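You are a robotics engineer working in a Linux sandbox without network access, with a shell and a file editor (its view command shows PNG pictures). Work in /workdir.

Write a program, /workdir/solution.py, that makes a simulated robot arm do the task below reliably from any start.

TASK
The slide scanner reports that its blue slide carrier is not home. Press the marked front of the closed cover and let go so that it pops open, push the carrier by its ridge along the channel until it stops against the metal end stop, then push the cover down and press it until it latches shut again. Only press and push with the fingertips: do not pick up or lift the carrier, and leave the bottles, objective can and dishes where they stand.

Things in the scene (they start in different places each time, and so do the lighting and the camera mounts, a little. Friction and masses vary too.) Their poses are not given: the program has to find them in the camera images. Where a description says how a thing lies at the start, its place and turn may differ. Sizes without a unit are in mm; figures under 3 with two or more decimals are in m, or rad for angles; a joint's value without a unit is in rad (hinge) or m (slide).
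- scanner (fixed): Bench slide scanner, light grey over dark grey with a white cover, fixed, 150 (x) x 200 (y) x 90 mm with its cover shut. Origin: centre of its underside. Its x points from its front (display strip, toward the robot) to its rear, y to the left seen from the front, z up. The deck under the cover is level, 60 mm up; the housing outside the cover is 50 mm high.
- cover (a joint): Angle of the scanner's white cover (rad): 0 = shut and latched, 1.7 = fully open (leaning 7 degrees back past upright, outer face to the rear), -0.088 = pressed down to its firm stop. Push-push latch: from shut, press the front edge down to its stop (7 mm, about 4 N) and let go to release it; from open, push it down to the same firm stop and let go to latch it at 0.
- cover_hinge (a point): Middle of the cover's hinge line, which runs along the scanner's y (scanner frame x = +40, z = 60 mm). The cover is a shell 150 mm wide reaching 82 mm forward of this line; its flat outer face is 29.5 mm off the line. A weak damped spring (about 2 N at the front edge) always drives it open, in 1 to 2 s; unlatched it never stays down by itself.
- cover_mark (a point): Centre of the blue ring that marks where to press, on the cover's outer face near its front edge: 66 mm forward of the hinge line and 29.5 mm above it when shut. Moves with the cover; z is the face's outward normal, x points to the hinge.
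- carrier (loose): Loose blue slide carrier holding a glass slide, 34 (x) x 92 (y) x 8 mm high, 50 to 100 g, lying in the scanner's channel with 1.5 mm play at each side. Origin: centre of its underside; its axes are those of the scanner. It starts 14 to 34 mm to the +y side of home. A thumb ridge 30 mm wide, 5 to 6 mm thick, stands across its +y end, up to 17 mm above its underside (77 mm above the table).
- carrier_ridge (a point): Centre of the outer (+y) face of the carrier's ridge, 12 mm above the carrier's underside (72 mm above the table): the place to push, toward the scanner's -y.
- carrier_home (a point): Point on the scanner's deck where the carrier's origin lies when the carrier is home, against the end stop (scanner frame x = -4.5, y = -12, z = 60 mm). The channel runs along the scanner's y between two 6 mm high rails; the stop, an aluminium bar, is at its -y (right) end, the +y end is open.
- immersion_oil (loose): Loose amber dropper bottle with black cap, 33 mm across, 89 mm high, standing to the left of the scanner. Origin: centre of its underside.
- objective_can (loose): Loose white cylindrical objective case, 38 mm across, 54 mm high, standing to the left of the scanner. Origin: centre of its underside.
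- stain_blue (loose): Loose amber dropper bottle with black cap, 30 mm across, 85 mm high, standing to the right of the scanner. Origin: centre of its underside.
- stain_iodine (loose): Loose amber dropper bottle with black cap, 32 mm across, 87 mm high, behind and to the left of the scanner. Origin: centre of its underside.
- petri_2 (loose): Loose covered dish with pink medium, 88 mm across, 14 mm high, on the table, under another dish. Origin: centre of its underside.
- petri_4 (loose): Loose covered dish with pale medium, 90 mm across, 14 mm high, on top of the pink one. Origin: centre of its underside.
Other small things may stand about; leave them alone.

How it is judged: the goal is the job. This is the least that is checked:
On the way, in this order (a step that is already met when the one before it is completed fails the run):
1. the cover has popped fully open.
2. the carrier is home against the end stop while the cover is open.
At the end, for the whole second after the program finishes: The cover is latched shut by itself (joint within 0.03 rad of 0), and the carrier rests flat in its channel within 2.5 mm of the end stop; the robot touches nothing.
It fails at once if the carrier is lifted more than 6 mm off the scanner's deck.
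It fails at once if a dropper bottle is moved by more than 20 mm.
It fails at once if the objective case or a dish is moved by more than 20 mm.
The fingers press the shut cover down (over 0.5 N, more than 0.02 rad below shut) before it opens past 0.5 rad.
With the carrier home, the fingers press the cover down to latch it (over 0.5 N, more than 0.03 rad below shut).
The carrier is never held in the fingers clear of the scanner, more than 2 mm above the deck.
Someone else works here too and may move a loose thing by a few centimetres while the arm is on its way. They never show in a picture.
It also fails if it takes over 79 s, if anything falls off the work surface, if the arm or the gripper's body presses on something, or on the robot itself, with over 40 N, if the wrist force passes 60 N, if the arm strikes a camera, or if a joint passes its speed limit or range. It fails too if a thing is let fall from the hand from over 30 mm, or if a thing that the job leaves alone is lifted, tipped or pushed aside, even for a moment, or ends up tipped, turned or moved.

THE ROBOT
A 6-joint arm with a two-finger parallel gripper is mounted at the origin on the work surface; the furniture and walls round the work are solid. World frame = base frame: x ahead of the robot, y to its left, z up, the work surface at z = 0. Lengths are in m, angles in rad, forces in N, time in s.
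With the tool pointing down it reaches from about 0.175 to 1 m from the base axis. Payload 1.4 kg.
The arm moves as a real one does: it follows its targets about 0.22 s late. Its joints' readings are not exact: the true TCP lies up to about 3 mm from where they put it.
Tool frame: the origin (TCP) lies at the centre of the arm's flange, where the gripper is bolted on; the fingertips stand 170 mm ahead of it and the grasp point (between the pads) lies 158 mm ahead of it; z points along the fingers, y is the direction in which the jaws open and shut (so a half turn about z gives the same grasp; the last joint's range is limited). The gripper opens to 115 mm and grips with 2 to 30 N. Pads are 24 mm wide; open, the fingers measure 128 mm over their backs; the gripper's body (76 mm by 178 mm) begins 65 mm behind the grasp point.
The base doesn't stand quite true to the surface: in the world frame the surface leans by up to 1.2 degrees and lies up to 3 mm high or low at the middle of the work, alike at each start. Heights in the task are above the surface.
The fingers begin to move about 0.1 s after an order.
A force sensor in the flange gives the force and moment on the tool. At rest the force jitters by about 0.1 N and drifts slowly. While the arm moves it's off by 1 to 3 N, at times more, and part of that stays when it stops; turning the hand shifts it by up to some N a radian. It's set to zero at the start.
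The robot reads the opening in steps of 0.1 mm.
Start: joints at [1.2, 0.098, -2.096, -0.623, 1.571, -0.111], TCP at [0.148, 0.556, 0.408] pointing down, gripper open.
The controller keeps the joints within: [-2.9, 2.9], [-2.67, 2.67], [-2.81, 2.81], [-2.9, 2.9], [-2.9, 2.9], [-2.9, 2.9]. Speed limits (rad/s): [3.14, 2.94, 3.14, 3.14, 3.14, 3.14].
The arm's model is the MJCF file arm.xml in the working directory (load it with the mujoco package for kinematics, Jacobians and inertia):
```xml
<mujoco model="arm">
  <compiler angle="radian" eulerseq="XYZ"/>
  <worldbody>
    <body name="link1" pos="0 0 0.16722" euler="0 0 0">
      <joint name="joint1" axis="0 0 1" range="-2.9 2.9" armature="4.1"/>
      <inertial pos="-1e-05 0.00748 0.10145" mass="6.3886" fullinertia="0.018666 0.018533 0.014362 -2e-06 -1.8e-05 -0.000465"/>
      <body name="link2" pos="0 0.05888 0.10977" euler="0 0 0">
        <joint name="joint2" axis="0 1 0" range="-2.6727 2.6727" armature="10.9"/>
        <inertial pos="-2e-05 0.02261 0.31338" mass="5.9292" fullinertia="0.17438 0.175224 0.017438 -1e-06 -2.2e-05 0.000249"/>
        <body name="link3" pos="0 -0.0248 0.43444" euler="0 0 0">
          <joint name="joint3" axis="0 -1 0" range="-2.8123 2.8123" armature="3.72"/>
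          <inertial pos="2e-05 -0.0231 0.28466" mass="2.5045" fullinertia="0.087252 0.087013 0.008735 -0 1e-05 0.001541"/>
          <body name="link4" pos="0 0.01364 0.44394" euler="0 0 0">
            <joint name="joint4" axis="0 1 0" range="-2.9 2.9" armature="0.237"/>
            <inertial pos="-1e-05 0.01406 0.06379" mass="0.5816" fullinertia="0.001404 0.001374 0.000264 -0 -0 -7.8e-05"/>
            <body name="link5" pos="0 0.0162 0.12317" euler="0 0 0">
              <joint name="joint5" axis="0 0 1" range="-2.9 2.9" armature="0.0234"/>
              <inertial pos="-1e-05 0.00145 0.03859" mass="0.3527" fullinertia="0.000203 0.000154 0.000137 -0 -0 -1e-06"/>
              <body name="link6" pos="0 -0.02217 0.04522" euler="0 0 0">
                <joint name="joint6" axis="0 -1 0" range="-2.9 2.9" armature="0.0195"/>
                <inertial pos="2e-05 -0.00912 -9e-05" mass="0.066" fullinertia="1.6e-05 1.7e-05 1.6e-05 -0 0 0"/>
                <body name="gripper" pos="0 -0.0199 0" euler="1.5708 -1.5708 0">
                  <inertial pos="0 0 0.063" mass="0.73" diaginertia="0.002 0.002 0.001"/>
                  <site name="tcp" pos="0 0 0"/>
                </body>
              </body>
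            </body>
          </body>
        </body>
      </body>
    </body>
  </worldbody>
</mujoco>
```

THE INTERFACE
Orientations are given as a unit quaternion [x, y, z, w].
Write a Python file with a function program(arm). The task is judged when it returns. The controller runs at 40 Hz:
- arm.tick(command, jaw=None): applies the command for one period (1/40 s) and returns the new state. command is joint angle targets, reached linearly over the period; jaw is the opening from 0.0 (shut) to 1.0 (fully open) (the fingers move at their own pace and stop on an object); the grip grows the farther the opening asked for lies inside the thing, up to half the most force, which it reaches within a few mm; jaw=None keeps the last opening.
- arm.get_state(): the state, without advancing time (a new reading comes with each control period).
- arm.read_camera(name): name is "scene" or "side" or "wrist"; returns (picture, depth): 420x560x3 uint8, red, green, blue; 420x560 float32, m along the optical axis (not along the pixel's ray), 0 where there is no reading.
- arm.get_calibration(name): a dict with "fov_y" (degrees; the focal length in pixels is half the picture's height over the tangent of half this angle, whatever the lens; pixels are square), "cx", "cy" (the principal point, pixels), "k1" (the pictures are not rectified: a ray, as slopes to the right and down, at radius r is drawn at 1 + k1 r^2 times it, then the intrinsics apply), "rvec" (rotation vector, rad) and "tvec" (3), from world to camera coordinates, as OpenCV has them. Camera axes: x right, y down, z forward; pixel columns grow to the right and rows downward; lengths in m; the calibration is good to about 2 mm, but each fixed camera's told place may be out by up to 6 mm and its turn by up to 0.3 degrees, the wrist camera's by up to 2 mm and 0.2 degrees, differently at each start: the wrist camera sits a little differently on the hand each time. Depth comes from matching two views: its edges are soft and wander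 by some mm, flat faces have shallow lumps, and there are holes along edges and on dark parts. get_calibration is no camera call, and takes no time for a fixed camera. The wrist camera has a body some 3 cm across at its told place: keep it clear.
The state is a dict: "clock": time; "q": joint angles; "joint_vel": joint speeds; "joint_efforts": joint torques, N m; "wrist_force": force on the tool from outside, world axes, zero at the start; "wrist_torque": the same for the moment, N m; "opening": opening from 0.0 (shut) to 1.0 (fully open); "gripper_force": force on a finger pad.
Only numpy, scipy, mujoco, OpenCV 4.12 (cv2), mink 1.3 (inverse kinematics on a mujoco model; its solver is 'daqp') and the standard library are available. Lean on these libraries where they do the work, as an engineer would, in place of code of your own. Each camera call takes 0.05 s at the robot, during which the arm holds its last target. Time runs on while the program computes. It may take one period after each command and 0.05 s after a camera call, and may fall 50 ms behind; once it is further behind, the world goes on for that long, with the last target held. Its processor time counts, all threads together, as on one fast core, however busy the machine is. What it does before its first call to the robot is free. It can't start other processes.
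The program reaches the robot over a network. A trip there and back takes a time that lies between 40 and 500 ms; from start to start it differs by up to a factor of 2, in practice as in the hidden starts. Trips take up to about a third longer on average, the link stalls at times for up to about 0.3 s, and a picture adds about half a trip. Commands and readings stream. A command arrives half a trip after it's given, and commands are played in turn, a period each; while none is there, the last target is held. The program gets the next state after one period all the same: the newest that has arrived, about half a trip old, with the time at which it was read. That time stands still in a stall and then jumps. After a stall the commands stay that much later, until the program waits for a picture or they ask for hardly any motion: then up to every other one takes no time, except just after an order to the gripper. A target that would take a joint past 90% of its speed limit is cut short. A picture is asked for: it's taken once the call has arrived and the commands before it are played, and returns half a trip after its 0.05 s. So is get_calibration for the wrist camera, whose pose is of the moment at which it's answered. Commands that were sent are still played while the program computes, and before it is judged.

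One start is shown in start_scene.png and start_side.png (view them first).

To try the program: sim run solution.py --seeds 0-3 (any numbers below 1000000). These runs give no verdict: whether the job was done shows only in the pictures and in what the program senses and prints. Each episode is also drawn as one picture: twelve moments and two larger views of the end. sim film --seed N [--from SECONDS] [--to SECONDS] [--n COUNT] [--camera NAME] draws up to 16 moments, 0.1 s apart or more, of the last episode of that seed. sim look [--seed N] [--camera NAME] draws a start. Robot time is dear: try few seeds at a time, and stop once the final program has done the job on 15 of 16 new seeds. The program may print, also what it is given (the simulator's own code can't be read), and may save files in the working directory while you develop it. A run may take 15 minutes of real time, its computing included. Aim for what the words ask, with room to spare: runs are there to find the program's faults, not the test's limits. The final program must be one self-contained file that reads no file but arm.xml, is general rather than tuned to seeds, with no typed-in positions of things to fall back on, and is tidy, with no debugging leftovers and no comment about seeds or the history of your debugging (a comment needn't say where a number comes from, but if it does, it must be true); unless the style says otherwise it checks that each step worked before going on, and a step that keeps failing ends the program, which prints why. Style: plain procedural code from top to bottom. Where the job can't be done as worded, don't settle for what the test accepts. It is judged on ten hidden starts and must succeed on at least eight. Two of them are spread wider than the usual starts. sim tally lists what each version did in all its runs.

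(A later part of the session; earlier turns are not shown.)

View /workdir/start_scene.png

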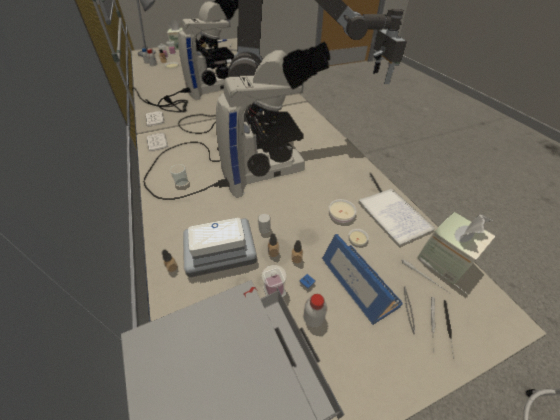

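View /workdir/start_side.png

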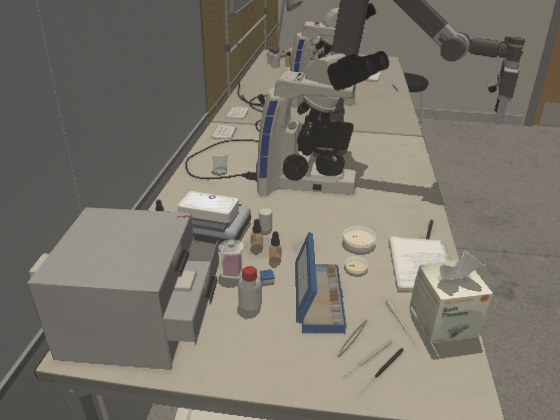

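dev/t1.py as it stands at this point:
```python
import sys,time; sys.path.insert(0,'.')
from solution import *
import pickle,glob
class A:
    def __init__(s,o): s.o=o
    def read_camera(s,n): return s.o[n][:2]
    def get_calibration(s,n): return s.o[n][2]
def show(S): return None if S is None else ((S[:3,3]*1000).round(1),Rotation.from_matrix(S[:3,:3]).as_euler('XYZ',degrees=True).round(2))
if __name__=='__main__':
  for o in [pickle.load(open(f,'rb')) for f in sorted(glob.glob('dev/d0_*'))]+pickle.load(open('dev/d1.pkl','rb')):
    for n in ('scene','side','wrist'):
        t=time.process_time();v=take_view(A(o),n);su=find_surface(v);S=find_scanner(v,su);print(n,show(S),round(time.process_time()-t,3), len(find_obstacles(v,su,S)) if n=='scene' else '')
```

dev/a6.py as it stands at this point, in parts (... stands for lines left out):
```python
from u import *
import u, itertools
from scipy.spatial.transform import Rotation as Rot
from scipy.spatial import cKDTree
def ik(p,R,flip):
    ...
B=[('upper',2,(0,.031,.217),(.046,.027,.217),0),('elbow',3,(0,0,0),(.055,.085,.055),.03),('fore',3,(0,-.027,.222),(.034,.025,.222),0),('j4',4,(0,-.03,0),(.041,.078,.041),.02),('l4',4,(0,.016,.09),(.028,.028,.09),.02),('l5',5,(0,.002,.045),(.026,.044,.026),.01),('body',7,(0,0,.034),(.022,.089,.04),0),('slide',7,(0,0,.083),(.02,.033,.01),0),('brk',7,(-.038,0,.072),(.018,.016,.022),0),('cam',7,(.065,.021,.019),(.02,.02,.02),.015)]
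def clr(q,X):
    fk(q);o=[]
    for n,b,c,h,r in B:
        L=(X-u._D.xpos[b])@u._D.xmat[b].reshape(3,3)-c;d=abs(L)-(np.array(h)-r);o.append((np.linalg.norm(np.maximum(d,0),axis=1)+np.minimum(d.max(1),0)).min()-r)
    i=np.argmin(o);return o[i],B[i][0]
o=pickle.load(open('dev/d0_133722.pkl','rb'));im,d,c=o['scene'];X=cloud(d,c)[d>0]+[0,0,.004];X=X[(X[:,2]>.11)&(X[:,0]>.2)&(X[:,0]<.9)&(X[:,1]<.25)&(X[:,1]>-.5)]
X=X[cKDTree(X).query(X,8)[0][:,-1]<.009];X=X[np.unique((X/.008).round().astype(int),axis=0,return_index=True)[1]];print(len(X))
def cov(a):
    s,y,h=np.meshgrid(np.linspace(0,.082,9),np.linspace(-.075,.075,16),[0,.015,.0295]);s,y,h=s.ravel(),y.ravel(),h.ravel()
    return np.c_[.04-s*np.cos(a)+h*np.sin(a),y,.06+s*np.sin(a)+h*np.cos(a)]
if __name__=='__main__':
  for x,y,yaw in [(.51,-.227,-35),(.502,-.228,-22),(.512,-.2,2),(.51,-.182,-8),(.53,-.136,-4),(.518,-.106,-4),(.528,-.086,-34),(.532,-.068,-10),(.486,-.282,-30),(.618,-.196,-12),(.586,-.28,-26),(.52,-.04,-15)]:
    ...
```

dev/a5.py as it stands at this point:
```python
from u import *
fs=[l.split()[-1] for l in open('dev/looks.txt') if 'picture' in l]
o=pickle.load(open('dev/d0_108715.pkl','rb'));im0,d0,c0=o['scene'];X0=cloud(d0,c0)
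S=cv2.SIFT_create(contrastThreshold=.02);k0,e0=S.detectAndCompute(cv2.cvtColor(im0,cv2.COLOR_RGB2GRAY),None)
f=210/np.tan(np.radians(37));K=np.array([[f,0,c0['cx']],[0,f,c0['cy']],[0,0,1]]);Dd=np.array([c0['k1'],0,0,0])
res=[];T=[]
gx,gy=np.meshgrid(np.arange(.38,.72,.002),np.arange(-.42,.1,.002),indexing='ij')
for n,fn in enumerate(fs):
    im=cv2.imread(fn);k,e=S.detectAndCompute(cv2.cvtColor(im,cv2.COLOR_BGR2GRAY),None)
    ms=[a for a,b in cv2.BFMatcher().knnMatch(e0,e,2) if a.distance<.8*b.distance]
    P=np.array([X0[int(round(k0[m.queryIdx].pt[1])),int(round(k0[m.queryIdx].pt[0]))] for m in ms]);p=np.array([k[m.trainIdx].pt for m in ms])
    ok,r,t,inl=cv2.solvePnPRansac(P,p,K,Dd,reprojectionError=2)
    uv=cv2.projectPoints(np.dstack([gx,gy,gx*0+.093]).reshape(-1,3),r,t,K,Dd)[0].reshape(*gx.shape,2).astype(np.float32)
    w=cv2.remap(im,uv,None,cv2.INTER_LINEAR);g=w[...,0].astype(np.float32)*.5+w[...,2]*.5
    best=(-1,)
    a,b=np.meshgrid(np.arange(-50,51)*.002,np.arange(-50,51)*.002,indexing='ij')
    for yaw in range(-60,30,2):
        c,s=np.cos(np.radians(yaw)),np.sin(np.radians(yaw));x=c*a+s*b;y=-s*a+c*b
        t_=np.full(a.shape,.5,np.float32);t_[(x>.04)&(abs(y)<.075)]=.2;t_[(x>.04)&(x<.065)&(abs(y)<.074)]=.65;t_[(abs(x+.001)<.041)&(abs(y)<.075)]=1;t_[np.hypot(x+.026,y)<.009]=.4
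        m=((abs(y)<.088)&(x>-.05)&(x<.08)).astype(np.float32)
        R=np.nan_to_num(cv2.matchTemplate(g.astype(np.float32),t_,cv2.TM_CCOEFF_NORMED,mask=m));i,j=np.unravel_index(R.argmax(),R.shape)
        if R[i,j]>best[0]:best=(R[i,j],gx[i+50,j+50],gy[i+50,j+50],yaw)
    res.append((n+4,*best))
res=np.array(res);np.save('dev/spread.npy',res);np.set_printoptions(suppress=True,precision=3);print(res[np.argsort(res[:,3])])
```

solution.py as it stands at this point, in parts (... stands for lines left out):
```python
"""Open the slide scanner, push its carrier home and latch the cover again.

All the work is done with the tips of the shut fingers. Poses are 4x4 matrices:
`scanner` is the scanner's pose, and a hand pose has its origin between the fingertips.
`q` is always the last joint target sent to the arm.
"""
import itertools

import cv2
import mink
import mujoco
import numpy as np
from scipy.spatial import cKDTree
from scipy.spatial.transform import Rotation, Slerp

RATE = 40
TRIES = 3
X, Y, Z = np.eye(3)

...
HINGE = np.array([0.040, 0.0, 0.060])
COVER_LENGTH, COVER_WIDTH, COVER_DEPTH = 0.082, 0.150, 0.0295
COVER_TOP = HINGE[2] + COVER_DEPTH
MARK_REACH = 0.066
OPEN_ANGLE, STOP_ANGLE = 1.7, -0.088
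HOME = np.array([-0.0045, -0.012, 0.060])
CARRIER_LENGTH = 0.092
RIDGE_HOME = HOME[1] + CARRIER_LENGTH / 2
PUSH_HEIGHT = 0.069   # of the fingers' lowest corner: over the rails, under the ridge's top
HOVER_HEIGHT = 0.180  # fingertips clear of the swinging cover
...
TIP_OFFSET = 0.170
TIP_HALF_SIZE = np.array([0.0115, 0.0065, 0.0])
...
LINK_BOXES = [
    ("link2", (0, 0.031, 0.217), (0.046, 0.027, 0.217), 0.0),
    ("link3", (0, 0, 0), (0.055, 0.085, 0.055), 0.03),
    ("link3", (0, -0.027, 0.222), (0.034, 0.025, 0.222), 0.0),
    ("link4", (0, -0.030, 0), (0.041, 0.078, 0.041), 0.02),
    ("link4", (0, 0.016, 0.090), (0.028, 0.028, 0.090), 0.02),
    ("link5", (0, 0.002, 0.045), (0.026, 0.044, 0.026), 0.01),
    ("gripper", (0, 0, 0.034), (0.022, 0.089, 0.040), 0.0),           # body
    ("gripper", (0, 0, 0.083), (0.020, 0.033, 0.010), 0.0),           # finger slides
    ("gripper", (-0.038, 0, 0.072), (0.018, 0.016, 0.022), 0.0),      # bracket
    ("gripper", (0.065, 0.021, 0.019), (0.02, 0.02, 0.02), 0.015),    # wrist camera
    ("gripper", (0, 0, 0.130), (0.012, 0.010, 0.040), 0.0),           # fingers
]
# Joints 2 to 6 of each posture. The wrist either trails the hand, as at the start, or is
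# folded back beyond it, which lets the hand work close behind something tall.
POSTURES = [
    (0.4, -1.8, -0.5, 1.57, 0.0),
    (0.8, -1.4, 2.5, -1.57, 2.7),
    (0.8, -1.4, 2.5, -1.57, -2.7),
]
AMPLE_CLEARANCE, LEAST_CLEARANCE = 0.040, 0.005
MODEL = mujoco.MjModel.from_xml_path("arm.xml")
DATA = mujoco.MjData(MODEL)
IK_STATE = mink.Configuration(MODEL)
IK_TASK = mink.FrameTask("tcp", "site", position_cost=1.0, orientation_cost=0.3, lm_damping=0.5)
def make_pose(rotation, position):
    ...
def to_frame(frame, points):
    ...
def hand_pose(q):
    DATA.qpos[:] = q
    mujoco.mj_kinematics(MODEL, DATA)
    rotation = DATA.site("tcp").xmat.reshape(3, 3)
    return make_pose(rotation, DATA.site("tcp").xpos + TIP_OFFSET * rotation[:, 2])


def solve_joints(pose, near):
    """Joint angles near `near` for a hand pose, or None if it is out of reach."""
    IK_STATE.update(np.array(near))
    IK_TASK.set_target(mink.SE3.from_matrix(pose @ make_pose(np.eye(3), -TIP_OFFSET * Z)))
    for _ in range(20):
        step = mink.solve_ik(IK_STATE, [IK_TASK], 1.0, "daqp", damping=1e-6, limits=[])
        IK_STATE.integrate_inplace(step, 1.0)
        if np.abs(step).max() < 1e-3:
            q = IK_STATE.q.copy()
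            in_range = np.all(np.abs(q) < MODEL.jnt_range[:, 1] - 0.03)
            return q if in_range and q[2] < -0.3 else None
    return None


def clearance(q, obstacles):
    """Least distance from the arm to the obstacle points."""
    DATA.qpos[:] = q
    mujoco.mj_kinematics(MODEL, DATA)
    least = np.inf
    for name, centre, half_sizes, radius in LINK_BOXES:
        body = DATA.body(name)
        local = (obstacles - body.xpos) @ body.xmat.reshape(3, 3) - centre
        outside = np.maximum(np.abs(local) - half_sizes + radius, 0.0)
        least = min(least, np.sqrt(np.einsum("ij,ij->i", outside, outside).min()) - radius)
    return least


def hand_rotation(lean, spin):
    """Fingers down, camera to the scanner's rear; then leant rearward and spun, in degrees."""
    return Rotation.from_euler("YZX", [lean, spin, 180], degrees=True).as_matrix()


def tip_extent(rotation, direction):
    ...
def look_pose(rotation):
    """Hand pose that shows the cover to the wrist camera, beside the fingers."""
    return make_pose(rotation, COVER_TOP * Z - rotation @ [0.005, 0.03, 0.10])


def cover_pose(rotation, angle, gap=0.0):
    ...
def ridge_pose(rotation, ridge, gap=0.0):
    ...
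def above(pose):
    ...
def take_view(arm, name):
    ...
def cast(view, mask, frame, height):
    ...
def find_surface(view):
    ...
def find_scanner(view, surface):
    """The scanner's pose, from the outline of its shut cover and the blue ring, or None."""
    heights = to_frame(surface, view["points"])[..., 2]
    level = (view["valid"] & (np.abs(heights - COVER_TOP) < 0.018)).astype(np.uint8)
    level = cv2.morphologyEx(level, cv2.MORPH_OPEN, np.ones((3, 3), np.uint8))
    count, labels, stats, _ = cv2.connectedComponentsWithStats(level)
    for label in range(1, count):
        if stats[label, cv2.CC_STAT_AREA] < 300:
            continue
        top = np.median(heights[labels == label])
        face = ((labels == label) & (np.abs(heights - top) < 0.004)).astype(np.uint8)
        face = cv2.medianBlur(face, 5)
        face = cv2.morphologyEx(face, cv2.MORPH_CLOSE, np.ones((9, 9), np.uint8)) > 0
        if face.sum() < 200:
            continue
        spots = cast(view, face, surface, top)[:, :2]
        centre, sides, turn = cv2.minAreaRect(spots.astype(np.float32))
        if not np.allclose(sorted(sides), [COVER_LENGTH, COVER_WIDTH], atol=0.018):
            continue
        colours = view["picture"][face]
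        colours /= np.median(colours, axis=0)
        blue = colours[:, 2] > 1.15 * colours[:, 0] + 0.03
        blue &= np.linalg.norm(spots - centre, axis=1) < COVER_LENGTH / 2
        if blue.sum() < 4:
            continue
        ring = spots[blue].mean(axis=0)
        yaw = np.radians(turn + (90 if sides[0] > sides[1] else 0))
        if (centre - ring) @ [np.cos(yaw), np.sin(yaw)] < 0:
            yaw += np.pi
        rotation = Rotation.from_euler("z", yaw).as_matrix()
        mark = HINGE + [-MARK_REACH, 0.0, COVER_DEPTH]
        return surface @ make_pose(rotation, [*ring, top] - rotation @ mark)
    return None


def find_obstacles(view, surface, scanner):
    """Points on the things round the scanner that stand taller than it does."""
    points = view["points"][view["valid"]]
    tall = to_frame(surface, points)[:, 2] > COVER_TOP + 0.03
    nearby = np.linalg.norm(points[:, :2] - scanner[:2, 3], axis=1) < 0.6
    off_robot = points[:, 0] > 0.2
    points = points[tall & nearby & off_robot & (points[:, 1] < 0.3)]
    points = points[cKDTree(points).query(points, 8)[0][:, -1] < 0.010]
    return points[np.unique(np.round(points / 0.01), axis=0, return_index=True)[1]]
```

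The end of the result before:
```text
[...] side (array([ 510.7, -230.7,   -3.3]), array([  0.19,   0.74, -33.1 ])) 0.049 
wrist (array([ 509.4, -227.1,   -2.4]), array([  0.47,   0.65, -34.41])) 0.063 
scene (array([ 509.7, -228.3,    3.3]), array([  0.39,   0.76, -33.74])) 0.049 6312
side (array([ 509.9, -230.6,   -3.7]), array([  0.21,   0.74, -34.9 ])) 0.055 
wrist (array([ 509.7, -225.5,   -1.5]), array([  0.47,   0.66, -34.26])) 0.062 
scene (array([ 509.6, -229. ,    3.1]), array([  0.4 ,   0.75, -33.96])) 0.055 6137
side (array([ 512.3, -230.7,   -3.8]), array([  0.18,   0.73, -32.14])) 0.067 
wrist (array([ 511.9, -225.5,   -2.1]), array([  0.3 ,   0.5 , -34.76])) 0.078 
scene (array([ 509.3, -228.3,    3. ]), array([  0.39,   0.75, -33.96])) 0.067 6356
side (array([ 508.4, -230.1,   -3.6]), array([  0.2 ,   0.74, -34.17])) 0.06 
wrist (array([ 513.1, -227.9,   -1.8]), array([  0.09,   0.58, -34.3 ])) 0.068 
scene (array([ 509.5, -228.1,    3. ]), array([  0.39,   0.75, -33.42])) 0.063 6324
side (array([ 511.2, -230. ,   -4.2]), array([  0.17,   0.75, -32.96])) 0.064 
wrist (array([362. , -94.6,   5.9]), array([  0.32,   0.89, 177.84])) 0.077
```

```bash
cd /workdir; python - <<'E'
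s=open('solution.py').read()
s=s[:s.index('def clearance(')]+'''def distances(q, points):
    """Distance from the arm to each point."""
    DATA.qpos[:] = q
    mujoco.mj_kinematics(MODEL, DATA)
    least = np.full(len(points), np.inf)
    for name, centre, half_sizes, radius in LINK_BOXES:
        body = DATA.body(name)
        local = (points - body.xpos) @ body.xmat.reshape(3, 3) - centre
        outside = np.maximum(np.abs(local) - half_sizes + radius, 0.0)
        least = np.minimum(least, np.sqrt(np.einsum("ij,ij->i", outside, outside)) - radius)
    return least


'''+s[s.index('def hand_rotation('):]
s=s.replace('''        mark = HINGE + [-MARK_REACH, 0.0, COVER_DEPTH]
        return surface @ make_pose(rotation, [*ring, top] - rotation @ mark)
''','''        ring_offset = (ring - centre) @ rotation[:2, :2]
        if np.allclose(ring_offset, [COVER_LENGTH / 2 - MARK_REACH, 0.0], atol=0.009):
            mark = HINGE + [-MARK_REACH, 0.0, COVER_DEPTH]
            return surface @ make_pose(rotation, [*ring, top] - rotation @ mark)
''')
s=s[:s.index('def find_obstacles(')]+'''def find_obstacles(view, scanner, q):
    """Points on the things round the scanner that stand taller than it does."""
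    points = view["points"][view["valid"]]
    local = to_frame(scanner, points)
    points = points[(local[:, 2] > COVER_TOP + 0.03)
                    & (np.hypot(local[:, 0], local[:, 1]) < 0.55)
                    & (np.hypot(points[:, 0], points[:, 1]) > 0.18)]
    points = points[distances(q, points) > 0.03]
    points = points[cKDTree(points).query(points, 8)[0][:, -1] < 0.009]  # drop stray readings
    return points[np.unique(np.round(points / 0.012), axis=0, return_index=True)[1]]


# ---------------------------------------------------------------- planning

def look_path(rotation):
    return [look_pose(rotation)]


def cover_path(rotation):
    pressed, behind = cover_pose(rotation, STOP_ANGLE), cover_pose(rotation, OPEN_ANGLE, 0.018)
    return [pressed, above(pressed), above(behind), behind]


def push_path(rotation):
    first, last = ridge_pose(rotation, RIDGE_HOME, 0.045), ridge_pose(rotation, RIDGE_HOME)
    return [last, first, above(first), above(last)]


def choose_rotation(scanner, obstacles, near, path, leans):
    """(score, clearance, hand rotation) for a path: room first, then the earliest lean listed."""
    options = sorted((0.0015 * rank + 0.0002 * abs(spin), lean, spin) for (rank, lean), spin
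                     in itertools.product(enumerate(leans), range(-40, 41, 10)))
    best = (-np.inf, -np.inf, None)
    for cost, lean, spin in options:
        rotation, room, q = hand_rotation(lean, spin), AMPLE_CLEARANCE, near
        if room - cost <= best[0]:
            break
        for pose in path(rotation):
            q = solve_joints(scanner @ pose, q, margin=0.10)
            room = -np.inf if q is None else min(room, distances(q, obstacles).min())
            if room - cost <= best[0]:
                break
        else:
            best = (room - cost, room, rotation)
    return best


def plan_work(scanner, obstacles):
    """The roomiest posture, its clearance, and hand rotations for looking, cover and carrier."""
    plans = []
    for posture in POSTURES:
        near = [np.arctan2(scanner[1, 3], scanner[0, 3]), *posture]
        scores, rooms, rotations = zip(
            choose_rotation(scanner, obstacles, near, look_path, (0, 5, -5, 10, -10, -15)),
            choose_rotation(scanner, obstacles, near, cover_path, (15, 25, 35, 5, 0, -5, -10)),
            choose_rotation(scanner, obstacles, near, push_path, (0, -5, 8, -10, 14, -15)))
        plans.append((min(scores), near, min(rooms), rotations))
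        if min(rooms) >= AMPLE_CLEARANCE:
            break
    return max(plans, key=lambda plan: plan[0])[1:]


def plan_transit(q, goal, obstacles):
    """Joint waypoints to `goal`: take its posture with the shoulder raised, swing over, lower."""
    outward = goal_outward(goal)
    gate = solve_joints(make_pose(np.eye(3), 0.05 * outward + 0.02 * Z) @ hand_pose(goal), goal)
    gate = goal if gate is None else gate
    for lift in np.arange(0.5, 1.2, 0.1):
        over = gate - [0, lift, 0, 0, 0, 0]
        raised = np.array([q[0], *over[1:]])
        if all(distances(step, obstacles).min() > 0.07 for step in np.linspace(over, raised, 25)):
            return [raised, over, gate, goal]
    return None


def goal_outward(goal):
    return np.array([np.cos(goal[0]), np.sin(goal[0]), 0.0])
'''
s=s.replace('def solve_joints(pose, near):','def solve_joints(pose, near, margin=0.015):').replace('[:, 1] - 0.03)','[:, 1] - margin)').replace('q[2] < -0.3','q[2] < -0.3 - 2 * margin')
open('solution.py','w').write(s)
E
cat > dev/t2.py <<'E'
from t1 import *
import solution as S_
o=pickle.load(open('dev/d0_133722.pkl','rb'));v=take_view(A(o),'scene');v['points']+=[0,0,.005]
q0=np.array([1.2,0.098,-2.096,-0.623,1.571,-0.111])
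L=[tuple(r[2:]) for r in np.load('dev/spread.npy')[::2]]+[(.51,-.227,-35),(.502,-.228,-22),(.512,-.2,2),(.51,-.182,-8),(.53,-.136,-4),(.518,-.106,-4),(.528,-.086,-34),(.532,-.068,-10),(.486,-.282,-30),(.52,-.04,-15),(.485,-.2,5),(.47,-.33,8),(.47,-.3,-42),(.64,-.33,-40),(.64,-.33,8),(.64,-.05,-42),(.52,-.03,-42),(.5,-.08,8),(.57,-.02,0)]
for x,y,yaw in L:
    S=make_pose(Rotation.from_euler('z',yaw,degrees=True).as_matrix(),[x,y,0]);t=time.process_time()
    ob=find_obstacles(v,S,q0);near,room,rots=plan_work(S,ob)
    g=solve_joints(S@look_pose(rots[0]),near);W=plan_transit(q0,g,ob);t=time.process_time()-t
    W=[q0]+W;tr=[round(1000*min(distances(s,ob).min() for s in np.linspace(a,b,20))) for a,b in zip(W,W[1:])]
    print('%.3f %.3f %3d'%(x,y,yaw),near[-1],'room',round(room*1000),[Rotation.from_matrix(r).as_euler('YZX',degrees=True)[:2].round().astype(int).tolist() for r in rots],tr,W[2].round(2),len(ob),'%.2fs'%t)
E
OMP_NUM_THREADS=1 python dev/t2.py
```

```text
0.558 -0.286 -30 0.0 room 40 [[0, 0], [15, 0], [14, 0]] [257, 144, 97, 44] [-0.53 -0.16 -1.87 -0.64  1.57 -0.  ] 3883 0.48s
0.550 -0.126 -22 0.0 room 6 [[10, 0], [35, 0], [14, 0]] [257, 142, 91, 48] [-0.29 -0.2  -1.85 -0.41  1.59  0.09] 3507 0.89s
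0.518 -0.106  -4 2.7 room 0 [[0, 10], [-5, 10], [-10, 20]] [257, 73, 34, 34] [-0.27  0.31 -1.12  2.78 -1.57  2.76] 3274 0.77s
0.538 -0.218 -28 0.0 room 12 [[10, 0], [25, 0], [14, 0]] [257, 156, 116, 63] [-0.45 -0.17 -1.81 -0.4   1.58  0.04] 3807 0.72s
0.586 -0.280 -26 0.0 room 40 [[0, 0], [15, 0], [14, 0]] [257, 154, 105, 63] [-0.5  -0.12 -1.81 -0.62  1.57 -0.04] 3848 0.49s
0.522 -0.174  -2 2.7 room 0 [[0, 0], [-10, 0], [-10, 10]] [257, 89, 21, 21] [-0.39  0.36 -1.02  2.83 -1.57  2.79] 3619 0.94s
0.598 -0.222 -22 0.0 room 39 [[0, 0], [15, 0], [14, 0]] [257, 149, 98, 50] [-0.41 -0.14 -1.84 -0.63  1.57 -0.02] 3771 0.82s
0.562 -0.108 -32 0.0 room 15 [[10, 0], [35, 0], [14, 0]] [257, 153, 90, 51] [-0.28 -0.18 -1.83 -0.41  1.62  0.28] 3470 0.80s
0.574 -0.158 -14 0.0 room 20 [[5, 0], [25, 0], [14, 0]] [257, 151, 90, 42] [-0.32 -0.19 -1.87 -0.53  1.56 -0.08] 3691 0.83s
0.542 -0.216 -10 0.0 room 3 [[10, 0], [35, 0], [14, 0]] [257, 149, 109, 57] [-0.42 -0.18 -1.83 -0.41  1.53 -0.24] 3804 1.02s
0.582 -0.306 -18 0.0 room 40 [[0, 0], [15, 0], [14, 0]] [257, 151, 110, 68] [-0.54 -0.11 -1.8  -0.62  1.57 -0.22] 3863 0.49s
0.530 -0.274  -8 0.0 room 3 [[5, -10], [25, 0], [14, 0]] [257, 146, 93, 40] [-0.52 -0.19 -1.88 -0.54  1.54 -0.2 ] 3879 0.92s
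0.580 -0.116 -14 0.0 room 10 [[10, 0], [25, 0], [14, 0]] [257, 164, 92, 58] [-0.25 -0.15 -1.79 -0.39  1.57 -0.01] 3571 0.92s
0.618 -0.196 -12 0.0 room 39 [[0, 0], [15, -20], [14, 0]] [257, 152, 100, 57] [-0.36 -0.12 -1.82 -0.62  1.57 -0.15] 3727 0.94s
0.568 -0.124 -24 0.0 room 16 [[5, -10], [35, 0], [14, 0]] [257, 147, 80, 40] [-0.28 -0.19 -1.88 -0.53  1.58  0.31] 3568 1.08s
0.532 -0.068 -10 2.7 room 0 [[0, 20], [-5, 20], [-10, 30]] [257, 78, 33, 33] [-0.2   0.33 -1.09  2.8  -1.57  2.77] 3096 0.97s
0.566 -0.272 -20 0.0 room 38 [[0, 0], [15, 0], [14, 0]] [257, 143, 93, 40] [-0.5  -0.16 -1.88 -0.64  1.57 -0.15] 3863 0.91s
0.544 -0.148 -10 0.0 room -1 [[10, 0], [35, 0], [14, 0]] [257, 136, 91, 47] [-0.31 -0.21 -1.87 -0.42  1.55 -0.14] 3589 1.03s
0.494 -0.260 -32 2.7 room 15 [[0, 20], [-10, 20], [-15, 30]] [257, 95, 43, 43] [-0.55  0.39 -0.98  2.84 -1.57  2.8 ] 3776 1.00s
0.596 -0.240  -8 0.0 room 39 [[0, 0], [15, 0], [14, 0]] [257, 147, 96, 48] [-0.44 -0.14 -1.85 -0.63  1.57 -0.3 ] 3796 0.98s
0.534 -0.194   2 2.7 room 0 [[0, 10], [-10, 0], [-15, 0]] [257, 101, 18, 18] [-0.42  0.39 -0.97  2.85 -1.57  2.51] 3720 0.97s
0.550 -0.158 -10 0.0 room 1 [[10, 0], [35, 0], [14, 0]] [257, 143, 97, 52] [-0.33 -0.2  -1.85 -0.41  1.54 -0.15] 3651 0.91s
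0.528 -0.208  -8 2.7 room 0 [[0, 10], [-10, 10], [-15, 10]] [257, 102, 23, 23] [-0.45  0.4  -0.96  2.86 -1.57  2.66] 3760 0.62s
0.524 -0.104   2 2.7 room 0 [[0, 10], [-5, 10], [-10, 10]] [257, 75, 32, 32] [-0.27  0.32 -1.11  2.79 -1.57  2.66] 3312 0.76s
0.588 -0.192 -34 0.0 room 39 [[0, 0], [25, 0], [14, 0]] [257, 144, 91, 39] [-0.37 -0.16 -1.87 -0.64  1.57  0.22] 3767 0.63s
0.602 -0.172 -12 0.0 room 31 [[5, 0], [15, 0], [14, 0]] [257, 168, 103, 67] [-0.33 -0.13 -1.79 -0.5   1.56 -0.12] 3723 0.92s
0.572 -0.212  -8 0.0 room 21 [[5, 0], [25, -10], [14, 0]] [257, 157, 102, 48] [-0.4  -0.17 -1.85 -0.52  1.55 -0.26] 3807 0.99s
0.532 -0.180 -26 0.0 room 0 [[10, 0], [35, 0], [14, 0]] [257, 139, 100, 49] [-0.39 -0.21 -1.86 -0.41  1.58  0.06] 3670 0.91s
0.618 -0.156   2 0.0 room 25 [[0, 0], [25, 0], [14, 0]] [257, 145, 83, 41] [-0.31 -0.16 -1.86 -0.64  1.57 -0.34] 3719 0.84s
0.610 -0.198 -24 0.0 room 40 [[0, 0], [15, 0], [14, 0]] [257, 152, 100, 56] [-0.37 -0.13 -1.82 -0.63  1.57  0.05] 3735 0.45s
0.510 -0.227 -35 -2.7 room 9 [[-5, -20], [-10, -20], [-15, -20]] [257, 102, 32, 32] [-0.47  0.37 -0.98  2.77 -1.56 -2.66] 3741 0.93s
0.502 -0.228 -22 2.7 room 9 [[0, 20], [-10, 20], [-10, 20]] [257, 88, 38, 38] [-0.5   0.36 -1.03  2.82 -1.57  2.68] 3732 0.88s
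0.512 -0.200   2 2.7 room 1 [[0, 0], [-10, 0], [-5, 0]] [257, 87, 28, 28] [-0.44  0.35 -1.04  2.82 -1.57  2.66] 3677 0.96s
0.510 -0.182  -8 2.7 room 3 [[0, 10], [-10, 10], [-10, 20]] [257, 81, 29, 29] [-0.42  0.33 -1.07  2.8  -1.57  2.69] 3594 0.99s
0.530 -0.136  -4 2.7 room 0 [[0, 10], [-10, 10], [-15, 20]] [257, 86, 18, 18] [-0.32  0.35 -1.05  2.82 -1.57  2.71] 3480 0.93s
0.518 -0.106  -4 2.7 room 0 [[0, 10], [-5, 10], [-10, 20]] [257, 73, 34, 34] [-0.27  0.31 -1.12  2.78 -1.57  2.76] 3274 0.88s
0.528 -0.086 -34 0.0 room -3 [[10, -40], [35, 0], [14, 0]] [257, 125, 80, 35] [-0.28 -0.21 -1.88 -0.44  1.63  1.01] 3226 0.99s
0.532 -0.068 -10 2.7 room 0 [[0, 20], [-5, 20], [-10, 30]] [257, 78, 33, 33] [-0.2   0.33 -1.09  2.8  -1.57  2.77] 3096 0.94s
0.486 -0.282 -30 0.0 room 0 [[10, 0], [25, 0], [14, 0]] [257, 138, 103, 52] [-0.58 -0.21 -1.87 -0.41  1.56 -0.06] 3775 1.00s
0.520 -0.040 -15 -2.7 room 0 [[0, -20], [-5, -20], [-10, -20]] [257, 87, 29, 29] [-0.14  0.35 -1.04  2.82 -1.57 -2.67] 2774 0.94s
0.485 -0.200   5 2.7 room 6 [[0, 0], [-10, 10], [0, 0]] [257, 91, 45, 40] [-0.47  0.19 -1.16  2.77 -1.57  2.58] 3581 1.09s
0.470 -0.330   8 0.0 room -20 [[10, 0], [35, 0], [0, 0]] [256, 123, 85, 36] [-0.63 -0.24 -1.93 -0.49  1.45 -0.76] 3794 1.18s
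0.470 -0.300 -42 0.0 room 6 [[10, 0], [25, 0], [14, 0]] [257, 136, 108, 57] [-0.64 -0.21 -1.87 -0.42  1.59  0.09] 3741 0.86s
0.640 -0.330 -40 0.0 room 40 [[0, 0], [5, 0], [0, 0]] [257, 179, 100, 100] [-0.52  0.03 -1.58 -0.54  1.57  0.18] 3798 0.49s
0.640 -0.330   8 0.0 room 40 [[0, 0], [0, 0], [8, 0]] [257, 177, 109, 99] [-0.54 -0.01 -1.65 -0.57  1.57 -0.68] 3798 0.55s
0.640 -0.050 -42 0.0 room 33 [[5, 0], [25, 0], [14, 0]] [257, 178, 87, 56] [-0.16 -0.07 -1.7  -0.49  1.62  0.57] 3068 0.88s
0.520 -0.030 -42 -2.7 room 5 [[0, 0], [-10, 0], [-15, 0]] [257, 93, 27, 27] [-0.13  0.36 -1.03  2.82 -1.57 -2.54] 2655 0.68s
0.500 -0.080   8 2.7 room 9 [[0, 0], [-10, 0], [0, 10]] [257, 78, 53, 52] [-0.23  0.16 -1.21  2.75 -1.57  2.77] 3058 0.78s
0.570 -0.020   0 2.7 room 0 [[0, 20], [-10, 20], [-15, 30]] [257, 103, 12, 12] [-0.1   0.41 -0.94  2.86 -1.57  2.69] 2586 0.93s
```

```bash
cd /workdir; cat > dev/t3.py <<'E'
from t1 import *
import solution as S_
o=pickle.load(open('dev/d0_133722.pkl','rb'));v=take_view(A(o),'scene');v['points']+=[0,0,.005]
q0=np.array([1.2,0.098,-2.096,-0.623,1.571,-0.111]);BX=list(LINK_BOXES)
for x,y,yaw in [(.53,-.136,-4),(.544,-.148,-10),(.53,-.274,-8),(.58,-.116,-14)]:
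    S=make_pose(Rotation.from_euler('z',yaw,degrees=True).as_matrix(),[x,y,0]);S_.LINK_BOXES=BX;ob=find_obstacles(v,S,q0);print(x,y,yaw)
    for po,lean,sp in ((1,-10,20),(1,0,20),(1,-20,20),(0,14,0),(0,20,0)):
      for path in (cover_path,push_path):
        r=[]
        for p in path(hand_rotation(lean,sp)):
            q=solve_joints(S@p,[-.3,*POSTURES[po]],-.1)
            if q is None: r.append(None);continue
            c=[]
            for b in BX: S_.LINK_BOXES=[b];d=distances(q,ob);c.append(d.min())
            r.append('%3d b%d q3 %.2f q4 %.2f'%(min(c)*1000,np.argmin(c),q[2],q[3]))
        print('  ',po,lean,path.__name__,r)
E
OMP_NUM_THREADS=1 python dev/t3.py
```

```text
0.53 -0.136 -4
   1 -10 cover_path [' 33 b8 q3 -1.48 q4 2.31', ' 50 b8 q3 -1.44 q4 2.48', '  0 b0 q3 -0.90 q4 2.71', '  0 b0 q3 -0.95 q4 2.59']
   1 -10 push_path [' 34 b0 q3 -1.43 q4 2.31', ' 43 b0 q3 -1.44 q4 2.31', ' 57 b6 q3 -1.39 q4 2.49', ' 65 b6 q3 -1.38 q4 2.50']
   1 0 cover_path [' 22 b0 q3 -1.36 q4 2.50', ' 51 b0 q3 -1.33 q4 2.65', '  0 b0 q3 -0.69 q4 2.94', '  0 b0 q3 -0.74 q4 2.83']
   1 0 push_path ['  1 b0 q3 -1.29 q4 2.51', '  8 b0 q3 -1.30 q4 2.50', ' 51 b0 q3 -1.27 q4 2.68', ' 43 b0 q3 -1.26 q4 2.68']
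   1 -20 cover_path [' 17 b8 q3 -1.61 q4 2.13', ' 34 b8 q3 -1.56 q4 2.30', ' 29 b0 q3 -1.09 q4 2.48', ' 12 b0 q3 -1.14 q4 2.36']
   1 -20 push_path [' 41 b6 q3 -1.57 q4 2.11', ' 40 b6 q3 -1.58 q4 2.10', ' 43 b5 q3 -1.52 q4 2.30', ' 55 b6 q3 -1.51 q4 2.31']
   0 14 cover_path ['-20 b3 q3 -2.19 q4 -0.70', ' 25 b3 q3 -2.13 q4 -0.46', ' 97 b2 q3 -1.77 q4 -0.36', ' 69 b2 q3 -1.82 q4 -0.52']
   0 14 push_path ['-16 b3 q3 -2.14 q4 -0.71', '  0 b2 q3 -2.14 q4 -0.71', ' -4 b3 q3 -2.08 q4 -0.44', ' 23 b3 q3 -2.08 q4 -0.44']
   0 20 cover_path [' -2 b3 q3 -2.12 q4 -0.55', ' 46 b3 q3 -2.06 q4 -0.32', '107 b2 q3 -1.69 q4 -0.22', ' 82 b2 q3 -1.74 q4 -0.36']
   0 20 push_path ['  8 b2 q3 -2.07 q4 -0.56', '  0 b2 q3 -2.07 q4 -0.55', ' 21 b3 q3 -2.01 q4 -0.30', ' 40 b3 q3 -2.00 q4 -0.30']
0.544 -0.148 -10
   1 -10 cover_path [' 40 b0 q3 -1.43 q4 2.33', ' 62 b8 q3 -1.38 q4 2.50', '  0 b0 q3 -0.80 q4 2.75', '  0 b0 q3 -0.86 q4 2.63']
   1 -10 push_path [' 23 b0 q3 -1.36 q4 2.34', ' 28 b0 q3 -1.36 q4 2.35', ' 68 b0 q3 -1.31 q4 2.53', ' 61 b0 q3 -1.31 q4 2.53']
   1 0 cover_path [' 14 b0 q3 -1.30 q4 2.53', ' 42 b0 q3 -1.27 q4 2.68', '  0 b0 q3 -0.56 q4 3.00', '  0 b0 q3 -0.62 q4 2.89']
   1 0 push_path ['  0 b0 q3 -1.21 q4 2.55', '  0 b0 q3 -1.21 q4 2.55', ' 34 b0 q3 -1.17 q4 2.72', ' 29 b0 q3 -1.18 q4 2.72']
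   1 -20 cover_path [' 28 b8 q3 -1.56 q4 2.14', ' 47 b8 q3 -1.51 q4 2.31', ' 21 b0 q3 -1.01 q4 2.51', '  4 b0 q3 -1.06 q4 2.39']
   1 -20 push_path [' 55 b0 q3 -1.51 q4 2.14', ' 61 b0 q3 -1.50 q4 2.14', ' 64 b5 q3 -1.44 q4 2.33', ' 72 b6 q3 -1.45 q4 2.33']
   0 14 cover_path ['-13 b3 q3 -2.15 q4 -0.68', ' 33 b3 q3 -2.09 q4 -0.44', '109 b2 q3 -1.72 q4 -0.34', ' 81 b2 q3 -1.76 q4 -0.49']
   0 14 push_path [' -1 b3 q3 -2.08 q4 -0.69', '  0 b2 q3 -2.08 q4 -0.69', ' 21 b3 q3 -2.02 q4 -0.42', ' 43 b3 q3 -2.02 q4 -0.43']
   0 20 cover_path ['  6 b2 q3 -2.08 q4 -0.53', ' 55 b3 q3 -2.02 q4 -0.30', '120 b2 q3 -1.63 q4 -0.19', ' 90 b9 q3 -1.68 q4 -0.34']
   0 20 push_path [' 19 b2 q3 -2.01 q4 -0.53', ' 17 b2 q3 -2.01 q4 -0.53', ' 47 b3 q3 -1.94 q4 -0.28', ' 63 b3 q3 -1.95 q4 -0.28']
0.53 -0.274 -8
   1 -10 cover_path [' 43 b6 q3 -1.30 q4 2.41', ' 55 b3 q3 -1.25 q4 2.57', '  0 b0 q3 -0.61 q4 2.84', '  0 b0 q3 -0.68 q4 2.73']
   1 -10 push_path [' 42 b0 q3 -1.27 q4 2.40', ' 30 b0 q3 -1.31 q4 2.37', ' 55 b0 q3 -1.26 q4 2.55', ' 59 b0 q3 -1.22 q4 2.57']
   1 0 cover_path [' 35 b0 q3 -1.16 q4 2.59', ' 55 b3 q3 -1.13 q4 2.74', None, None]
   1 0 push_path [' 11 b0 q3 -1.12 q4 2.59', '  7 b0 q3 -1.16 q4 2.57', ' 29 b0 q3 -1.13 q4 2.74', ' 40 b0 q3 -1.08 q4 2.76']
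   1 -20 cover_path [' 17 b6 q3 -1.43 q4 2.22', ' 49 b6 q3 -1.37 q4 2.39', ' 30 b0 q3 -0.85 q4 2.60', ' 17 b0 q3 -0.91 q4 2.48']
   1 -20 push_path [' 46 b6 q3 -1.42 q4 2.20', ' 40 b8 q3 -1.46 q4 2.17', ' 62 b8 q3 -1.40 q4 2.36', ' 72 b6 q3 -1.36 q4 2.38']
   0 14 cover_path ['  9 b3 q3 -2.07 q4 -0.67', ' 51 b3 q3 -2.01 q4 -0.45', '109 b0 q3 -1.64 q4 -0.33', ' 87 b0 q3 -1.69 q4 -0.47']
   0 14 push_path [' 13 b2 q3 -2.03 q4 -0.68', '  2 b2 q3 -2.05 q4 -0.69', ' 53 b3 q3 -2.00 q4 -0.43', ' 61 b3 q3 -1.97 q4 -0.43']
   0 20 cover_path [' 34 b3 q3 -2.00 q4 -0.53', ' 75 b3 q3 -1.94 q4 -0.32', '101 b0 q3 -1.56 q4 -0.18', ' 80 b0 q3 -1.60 q4 -0.32']
   0 20 push_path [' 32 b2 q3 -1.96 q4 -0.53', ' 25 b2 q3 -1.98 q4 -0.53', ' 79 b3 q3 -1.92 q4 -0.29', ' 87 b3 q3 -1.90 q4 -0.29']
0.58 -0.116 -14
   1 -10 cover_path [' 24 b0 q3 -1.33 q4 2.38', ' 57 b0 q3 -1.28 q4 2.54', '  0 b0 q3 -0.62 q4 2.83', '  0 b0 q3 -0.69 q4 2.71']
   1 -10 push_path ['  8 b0 q3 -1.23 q4 2.40', '  7 b0 q3 -1.20 q4 2.42', ' 45 b0 q3 -1.15 q4 2.59', ' 45 b0 q3 -1.18 q4 2.58']
   1 0 cover_path ['  0 b0 q3 -1.19 q4 2.58', ' 25 b0 q3 -1.16 q4 2.73', None, None]
   1 0 push_path ['  0 b0 q3 -1.07 q4 2.62', '  0 b0 q3 -1.04 q4 2.63', '  7 b0 q3 -1.00 q4 2.80', '  9 b0 q3 -1.03 q4 2.78']
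   1 -20 cover_path [' 56 b0 q3 -1.47 q4 2.17', ' 83 b6 q3 -1.42 q4 2.34', '  0 b0 q3 -0.87 q4 2.56', '  0 b0 q3 -0.93 q4 2.44']
   1 -20 push_path [' 43 b0 q3 -1.39 q4 2.19', ' 43 b0 q3 -1.36 q4 2.20', ' 80 b0 q3 -1.30 q4 2.38', ' 79 b0 q3 -1.33 q4 2.37']
   0 14 cover_path ['  4 b2 q3 -2.07 q4 -0.65', ' 46 b3 q3 -2.02 q4 -0.42', '109 b2 q3 -1.64 q4 -0.31', ' 85 b2 q3 -1.68 q4 -0.45']
   0 14 push_path [' 19 b2 q3 -2.00 q4 -0.65', '  9 b2 q3 -1.98 q4 -0.64', ' 42 b3 q3 -1.92 q4 -0.40', ' 54 b3 q3 -1.94 q4 -0.40']
   0 20 cover_path [' 27 b2 q3 -2.00 q4 -0.49', ' 66 b3 q3 -1.94 q4 -0.28', '111 b9 q3 -1.55 q4 -0.16', ' 75 b9 q3 -1.59 q4 -0.30']
   0 20 push_path [' 35 b2 q3 -1.92 q4 -0.49', ' 25 b2 q3 -1.90 q4 -0.48', ' 68 b2 q3 -1.84 q4 -0.25', ' 75 b2 q3 -1.86 q4 -0.26']
```

```bash
cd /workdir; python - <<'E'
s=open('solution.py').read()
a=s.index('# Joints 2 to 6');b=s.index('MODEL = ')
s=s[:a]+'''# Postures: joints 2 to 6, roughly. The wrist either trails the hand, as at the start, or is
# folded out beyond it, which lets the hand stand upright close behind something tall.
TRAILING = (0.4, -1.8, -0.4, 1.57, 0.0)
FOLDED_LEFT = (0.7, -1.4, 2.3, -1.57, 2.7)
FOLDED_RIGHT = (0.7, -1.4, 2.3, -1.57, -2.7)
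# Ways to hold the hand: (posture, lean, spin), the most natural first.
LOOK_HOLDS = [(TRAILING, lean, 0) for lean in (0, 5, 10)]
COVER_HOLDS = [(TRAILING, lean, 0) for lean in (25, 30, 35, 40, 45, 15, 5)]
PUSH_HOLDS = [(TRAILING, lean, 0) for lean in (0, 8, 15)] + [
    (posture, lean, side * spin) for spin in (0, 10, 20, 30, 40)
    for lean in (-10, -15, -20, -5, -25, 0, 5)
    for posture, side in ((FOLDED_LEFT, 1), (FOLDED_RIGHT, -1))]
AMPLE_CLEARANCE, LEAST_CLEARANCE = 0.035, 0.005

'''+s[b:]
s=s.replace('import itertools\n\n','').replace('from scipy.spatial import','from scipy.interpolate import BPoly\nfrom scipy.spatial import',1)
s=s[:s.index('def look_path(')]+'''def look_route(rotation):
    return [look_pose(rotation)]


def cover_route(rotation):
    pressed, behind = cover_pose(rotation, STOP_ANGLE), cover_pose(rotation, OPEN_ANGLE, 0.015)
    return [pressed, above(pressed), above(behind), behind]


def push_route(rotation):
    first, last = ridge_pose(rotation, RIDGE_HOME, 0.045), ridge_pose(rotation, RIDGE_HOME)
    return [first, last, above(last), above(first)]


def posture_joints(pose, posture):
    return solve_joints(pose, [np.arctan2(pose[1, 3], pose[0, 3]), *posture], margin=0.06)


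def choose_hold(scanner, obstacles, route, holds):
    """The first (posture, hand rotation) with ample room along a route, or else the roomiest."""
    best, best_room = None, LEAST_CLEARANCE
    for posture, lean, spin in holds:
        rotation, room = hand_rotation(lean, spin), np.inf
        for pose in route(rotation):
            q = posture_joints(scanner @ pose, posture)
            room = 0.0 if q is None else min(room, distances(q, obstacles).min())
            if room <= best_room:
                break
        else:
            best, best_room = (posture, rotation), room
            if room >= AMPLE_CLEARANCE:
                break
    if best is None:
        raise RuntimeError("there is no room for the arm at the scanner")
    print(route.__name__, best[0][-1], Rotation.from_matrix(best[1]).as_euler("YZX", degrees=True)[:2].round(), round(best_room * 1000)) #DBG
    return best


def plan_swing(q, goal, scanner, obstacles):
    """A joint-space curve to `goal` that raises the shoulder to pass over what is in the way."""
    cover_sweep = np.mgrid[-0.05:0.09:15j, -0.08:0.08:17j, 0.148:0.148:1j].reshape(3, -1).T
    obstacles = np.vstack([obstacles, to_frame(np.linalg.inv(scanner), cover_sweep)])
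    shares = np.linspace(0, 1, 31)[1:-1]
    extra_room = 0.04 * np.sin(np.pi * shares)
    best, best_room = None, LEAST_CLEARANCE
    for lift in (0.15, 0.3, 0.45, 0.6, 0.8, 1.0):
        raised = np.array([0, -lift, 0, 0, 0, 0])
        curve = BPoly(np.array([q, q + raised, goal + raised, goal])[:, None], [0, 1])
        room = min([distances(step, obstacles).min() for step in curve(shares)] - extra_room)
        if room > best_room:
            best, best_room = curve, room
        if room >= 0.025:
            break
    if best is None:
        raise RuntimeError("there is no clear way to the scanner")
    print("swing", lift, round(best_room * 1000)) #DBG
    return best
'''
s=s.replace('[0.005, 0.03, 0.10]','[0.005, 0.03, 0.115]')
open('solution.py','w').write(s)
t=open('dev/t2.py').read()
t=t[:t.index('    ob=find')]+'''    ob=find_obstacles(v,S,q0);log=[];S_.print=lambda *a:log.append(' '.join(map(str,a)).replace('_route',''))
    try:
        l=choose_hold(S,ob,look_route,LOOK_HOLDS);c=choose_hold(S,ob,cover_route,COVER_HOLDS);p=choose_hold(S,ob,push_route,PUSH_HOLDS)
        g=posture_joints(S@look_pose(l[1]),l[0]);plan_swing(q0,g,S,ob)
        for gap in (0.04,0):
            h=posture_joints(S@above(ridge_pose(p[1],RIDGE_HOME,gap)),p[0]);plan_swing(g,h,S,ob)
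    except RuntimeError as e: log.append(str(e))
    print('%.3f %.3f %3d'%(x,y,yaw),' | '.join(log),'%.2fs'%(time.process_time()-t))
'''
open('dev/t2.py','w').write(t)
E
OMP_NUM_THREADS=1 python dev/t2.py
```

```text
0.558 -0.286 -30 look 0.0 [-0.  0.] 51 | cover 0.0 [25.  0.] 69 | push 0.0 [15.  0.] 49 | swing 0.45 29 | swing 0.15 34 | swing 0.15 34 0.59s
0.550 -0.126 -22 look 0.0 [10.  0.] 53 | cover 0.0 [30.  0.] 44 | push -2.7 [-20. -10.] 51 | swing 0.45 28 | swing 0.15 31 | swing 0.15 31 0.51s
0.518 -0.106  -4 look 0.0 [10.  0.] 12 | cover 0.0 [35.  0.] 37 | push 2.7 [-10.  20.] 45 | swing 1.0 20 | swing 1.0 6 | swing 1.0 12 0.97s
0.538 -0.218 -28 look 0.0 [5. 0.] 46 | cover 0.0 [25.  0.] 40 | push 2.7 [-25.  30.] 50 | swing 0.6 38 | swing 0.15 30 | swing 0.15 30 0.90s
0.586 -0.280 -26 look 0.0 [-0.  0.] 68 | cover 0.0 [25.  0.] 56 | push 0.0 [15.  0.] 58 | swing 0.45 31 | swing 0.15 34 | swing 0.15 34 0.71s
0.522 -0.174  -2 look 0.0 [10.  0.] 48 | cover 0.0 [35.  0.] 45 | push 2.7 [-10.  10.] 35 | swing 0.8 45 | swing 0.15 27 | swing 0.15 27 0.70s
0.598 -0.222 -22 look 0.0 [-0.  0.] 56 | cover 0.0 [25.  0.] 38 | push 0.0 [15.  0.] 51 | swing 0.45 27 | swing 0.15 34 | swing 0.15 34 0.71s
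0.562 -0.108 -32 look 0.0 [10.  0.] 56 | cover 0.0 [30.  0.] 45 | push -2.7 [-25.   0.] 47 | swing 0.45 35 | swing 0.15 31 | swing 0.15 31 0.60s
0.574 -0.158 -14 look 0.0 [5. 0.] 53 | cover 0.0 [25.  0.] 47 | push 2.7 [-20.  20.] 37 | swing 0.45 31 | swing 0.15 31 | swing 0.15 31 0.64s
0.542 -0.216 -10 look 0.0 [5. 0.] 41 | cover 0.0 [25.  0.] 38 | push 2.7 [-20.  10.] 47 | swing 0.6 32 | swing 0.15 31 | swing 0.15 30 0.76s
0.582 -0.306 -18 look 0.0 [-0.  0.] 73 | cover 0.0 [25.  0.] 49 | push 0.0 [15.  0.] 56 | swing 0.45 32 | swing 0.15 34 | swing 0.15 34 0.72s
0.530 -0.274  -8 look 0.0 [5. 0.] 48 | cover 0.0 [25.  0.] 54 | push 2.7 [-15.   0.] 42 | swing 0.6 39 | swing 0.15 28 | swing 0.15 28 0.66s
0.580 -0.116 -14 look 0.0 [5. 0.] 35 | cover 0.0 [25.  0.] 46 | push -2.7 [-20. -20.] 43 | swing 0.6 32 | swing 0.15 28 | swing 0.15 29 0.67s
0.618 -0.196 -12 look 0.0 [-0.  0.] 62 | cover 0.0 [15.  0.] 29 | push 0.0 [15.  0.] 53 | swing 0.45 25 | swing 0.15 34 | swing 0.15 34 0.74s
0.568 -0.124 -24 look 0.0 [5. 0.] 38 | cover 0.0 [25.  0.] 38 | push -2.7 [-20. -10.] 38 | swing 0.6 35 | swing 0.15 31 | swing 0.15 31 0.71s
0.532 -0.068 -10 there is no room for the arm at the scanner 0.19s
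0.566 -0.272 -20 look 0.0 [-0.  0.] 47 | cover 0.0 [25.  0.] 62 | push 0.0 [15.  0.] 42 | swing 0.45 27 | swing 0.15 34 | swing 0.15 34 0.56s
0.544 -0.148 -10 look 0.0 [10.  0.] 54 | cover 0.0 [30.  0.] 43 | push 2.7 [-15.  20.] 40 | swing 0.6 32 | swing 0.15 31 | swing 0.15 31 0.67s
0.494 -0.260 -32 look 0.0 [5. 0.] 36 | cover 0.0 [30.  0.] 56 | push 2.7 [-15.  40.] 35 | swing 0.6 27 | swing 0.15 31 | swing 0.15 28 0.79s
0.596 -0.240  -8 look 0.0 [-0.  0.] 54 | cover 0.0 [15.  0.] 41 | push 0.0 [15.  0.] 43 | swing 0.45 27 | swing 0.15 34 | swing 0.15 34 0.67s
0.534 -0.194   2 look 0.0 [10.  0.] 54 | cover 0.0 [30.  0.] 38 | push 2.7 [-15.   0.] 41 | swing 0.6 30 | swing 0.15 27 | swing 0.15 27 0.75s
0.550 -0.158 -10 look 0.0 [5. 0.] 38 | cover 0.0 [30.  0.] 48 | push 2.7 [-20.  20.] 50 | swing 0.6 25 | swing 0.15 31 | swing 0.15 30 0.56s
0.528 -0.208  -8 look 0.0 [10.  0.] 58 | cover 0.0 [30.  0.] 43 | push 2.7 [-15.  10.] 42 | swing 0.6 33 | swing 0.15 29 | swing 0.15 29 0.67s
0.524 -0.104   2 look 0.0 [10.  0.] 8 | cover 0.0 [35.  0.] 36 | push 2.7 [-10.  10.] 46 | swing 1.0 19 | swing 1.0 6 | swing 1.0 12 1.02s
0.588 -0.192 -34 look 0.0 [-0.  0.] 46 | cover 0.0 [25.  0.] 60 | push 0.0 [15.  0.] 43 | swing 0.6 46 | swing 0.15 34 | swing 0.15 34 0.68s
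0.602 -0.172 -12 look 0.0 [-0.  0.] 44 | cover 0.0 [15.  0.] 31 | push 0.0 [15.  0.] 39 | swing 0.6 40 | swing 0.15 31 | swing 0.15 34 0.67s
0.572 -0.212  -8 look 0.0 [5. 0.] 58 | cover 0.0 [25.  0.] 40 | push 2.7 [-25.  10.] 49 | swing 0.45 35 | swing 0.15 30 | swing 0.15 30 0.72s
0.532 -0.180 -26 look 0.0 [5. 0.] 36 | cover 0.0 [30.  0.] 42 | push 2.7 [-20.  30.] 48 | swing 0.6 26 | swing 0.15 31 | swing 0.15 30 0.80s
0.618 -0.156   2 look 0.0 [-0.  0.] 49 | cover 0.0 [25.  0.] 58 | push 2.7 [-25.  40.] 31 | swing 0.6 38 | swing 0.15 29 | swing 0.15 29 0.73s
0.610 -0.198 -24 look 0.0 [-0.  0.] 61 | cover 0.0 [15.  0.] 41 | push 0.0 [15.  0.] 54 | swing 0.45 26 | swing 0.15 34 | swing 0.15 34 0.69s
0.510 -0.227 -35 look 0.0 [5. 0.] 36 | cover 0.0 [30.  0.] 50 | push 2.7 [-20.  40.] 39 | swing 0.6 27 | swing 0.15 31 | swing 0.15 30 0.75s
0.502 -0.228 -22 look 0.0 [10.  0.] 55 | cover 0.0 [30.  0.] 43 | push 2.7 [-15.  20.] 29 | swing 0.6 30 | swing 0.15 31 | swing 0.15 30 0.85s
0.512 -0.200   2 look 0.0 [10.  0.] 45 | cover 0.0 [35.  0.] 41 | push 2.7 [-10.   0.] 29 | swing 0.8 47 | swing 0.3 34 | swing 0.3 30 0.98s
0.510 -0.182  -8 look 0.0 [10.  0.] 47 | cover 0.0 [35.  0.] 42 | push 2.7 [-10.  10.] 36 | swing 0.8 46 | swing 0.15 27 | swing 0.15 27 0.67s
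0.530 -0.136  -4 look 0.0 [10.  0.] 35 | cover 0.0 [35.  0.] 47 | push 2.7 [-15.  10.] 50 | swing 0.8 35 | swing 1.0 23 | swing 0.15 28 0.92s
0.518 -0.106  -4 look 0.0 [10.  0.] 12 | cover 0.0 [35.  0.] 37 | push 2.7 [-10.  20.] 45 | swing 1.0 20 | swing 1.0 6 | swing 1.0 12 1.12s
0.528 -0.086 -34 look 0.0 [10.  0.] 24 | cover 0.0 [35.  0.] 35 | push -2.7 [-15.   0.] 37 | swing 0.8 30 | swing 0.45 25 | swing 0.6 27 0.86s
0.532 -0.068 -10 there is no room for the arm at the scanner 0.18s
0.486 -0.282 -30 look 0.0 [5. 0.] 38 | cover 0.0 [25.  0.] 40 | push 2.7 [-15.  30.] 38 | swing 0.6 28 | swing 0.15 31 | swing 0.15 27 0.72s
0.520 -0.040 -15 there is no room for the arm at the scanner 0.15s
0.485 -0.200   5 look 0.0 [10.  0.] 28 | cover 0.0 [40.  0.] 35 | push 2.7 [-0.  0.] 18 | swing 0.8 28 | swing 0.8 29 | swing 0.8 30 1.16s
0.470 -0.330   8 look 0.0 [5. 0.] 36 | cover 0.0 [30.  0.] 38 | push 2.7 [5. 0.] 27 | swing 0.6 26 | swing 0.3 29 | swing 0.45 27 0.84s
0.470 -0.300 -42 look 0.0 [5. 0.] 42 | cover 0.0 [25.  0.] 43 | push -2.7 [-10. -10.] 39 | swing 0.6 30 | swing 0.15 33 | swing 0.15 32 0.56s
0.640 -0.330 -40 look 0.0 [-0.  0.] 117 | cover 0.0 [5. 0.] 51 | push 0.0 [-0.  0.] 56 | swing 0.45 45 | swing 0.15 38 | swing 0.15 38 0.59s
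0.640 -0.330   8 look 0.0 [-0.  0.] 108 | cover 0.0 [5. 0.] 38 | push 0.0 [8. 0.] 44 | swing 0.45 40 | swing 0.15 36 | swing 0.15 36 0.61s
0.640 -0.050 -42 look 0.0 [-0.  0.] 44 | cover 0.0 [25.  0.] 48 | push 0.0 [15.  0.] 35 | swing 0.8 35 | swing 0.3 28 | swing 0.3 27 0.57s
0.520 -0.030 -42 there is no room for the arm at the scanner 0.14s
0.500 -0.080   8 there is no room for the arm at the scanner 0.16s
0.570 -0.020   0 look 0.0 [10.  0.] 9 | cover 0.0 [40.  0.] 42 | push 2.7 [-15.  20.] 40 | swing 1.0 15 | swing 1.0 6 | swing 1.0 9 0.81s
```

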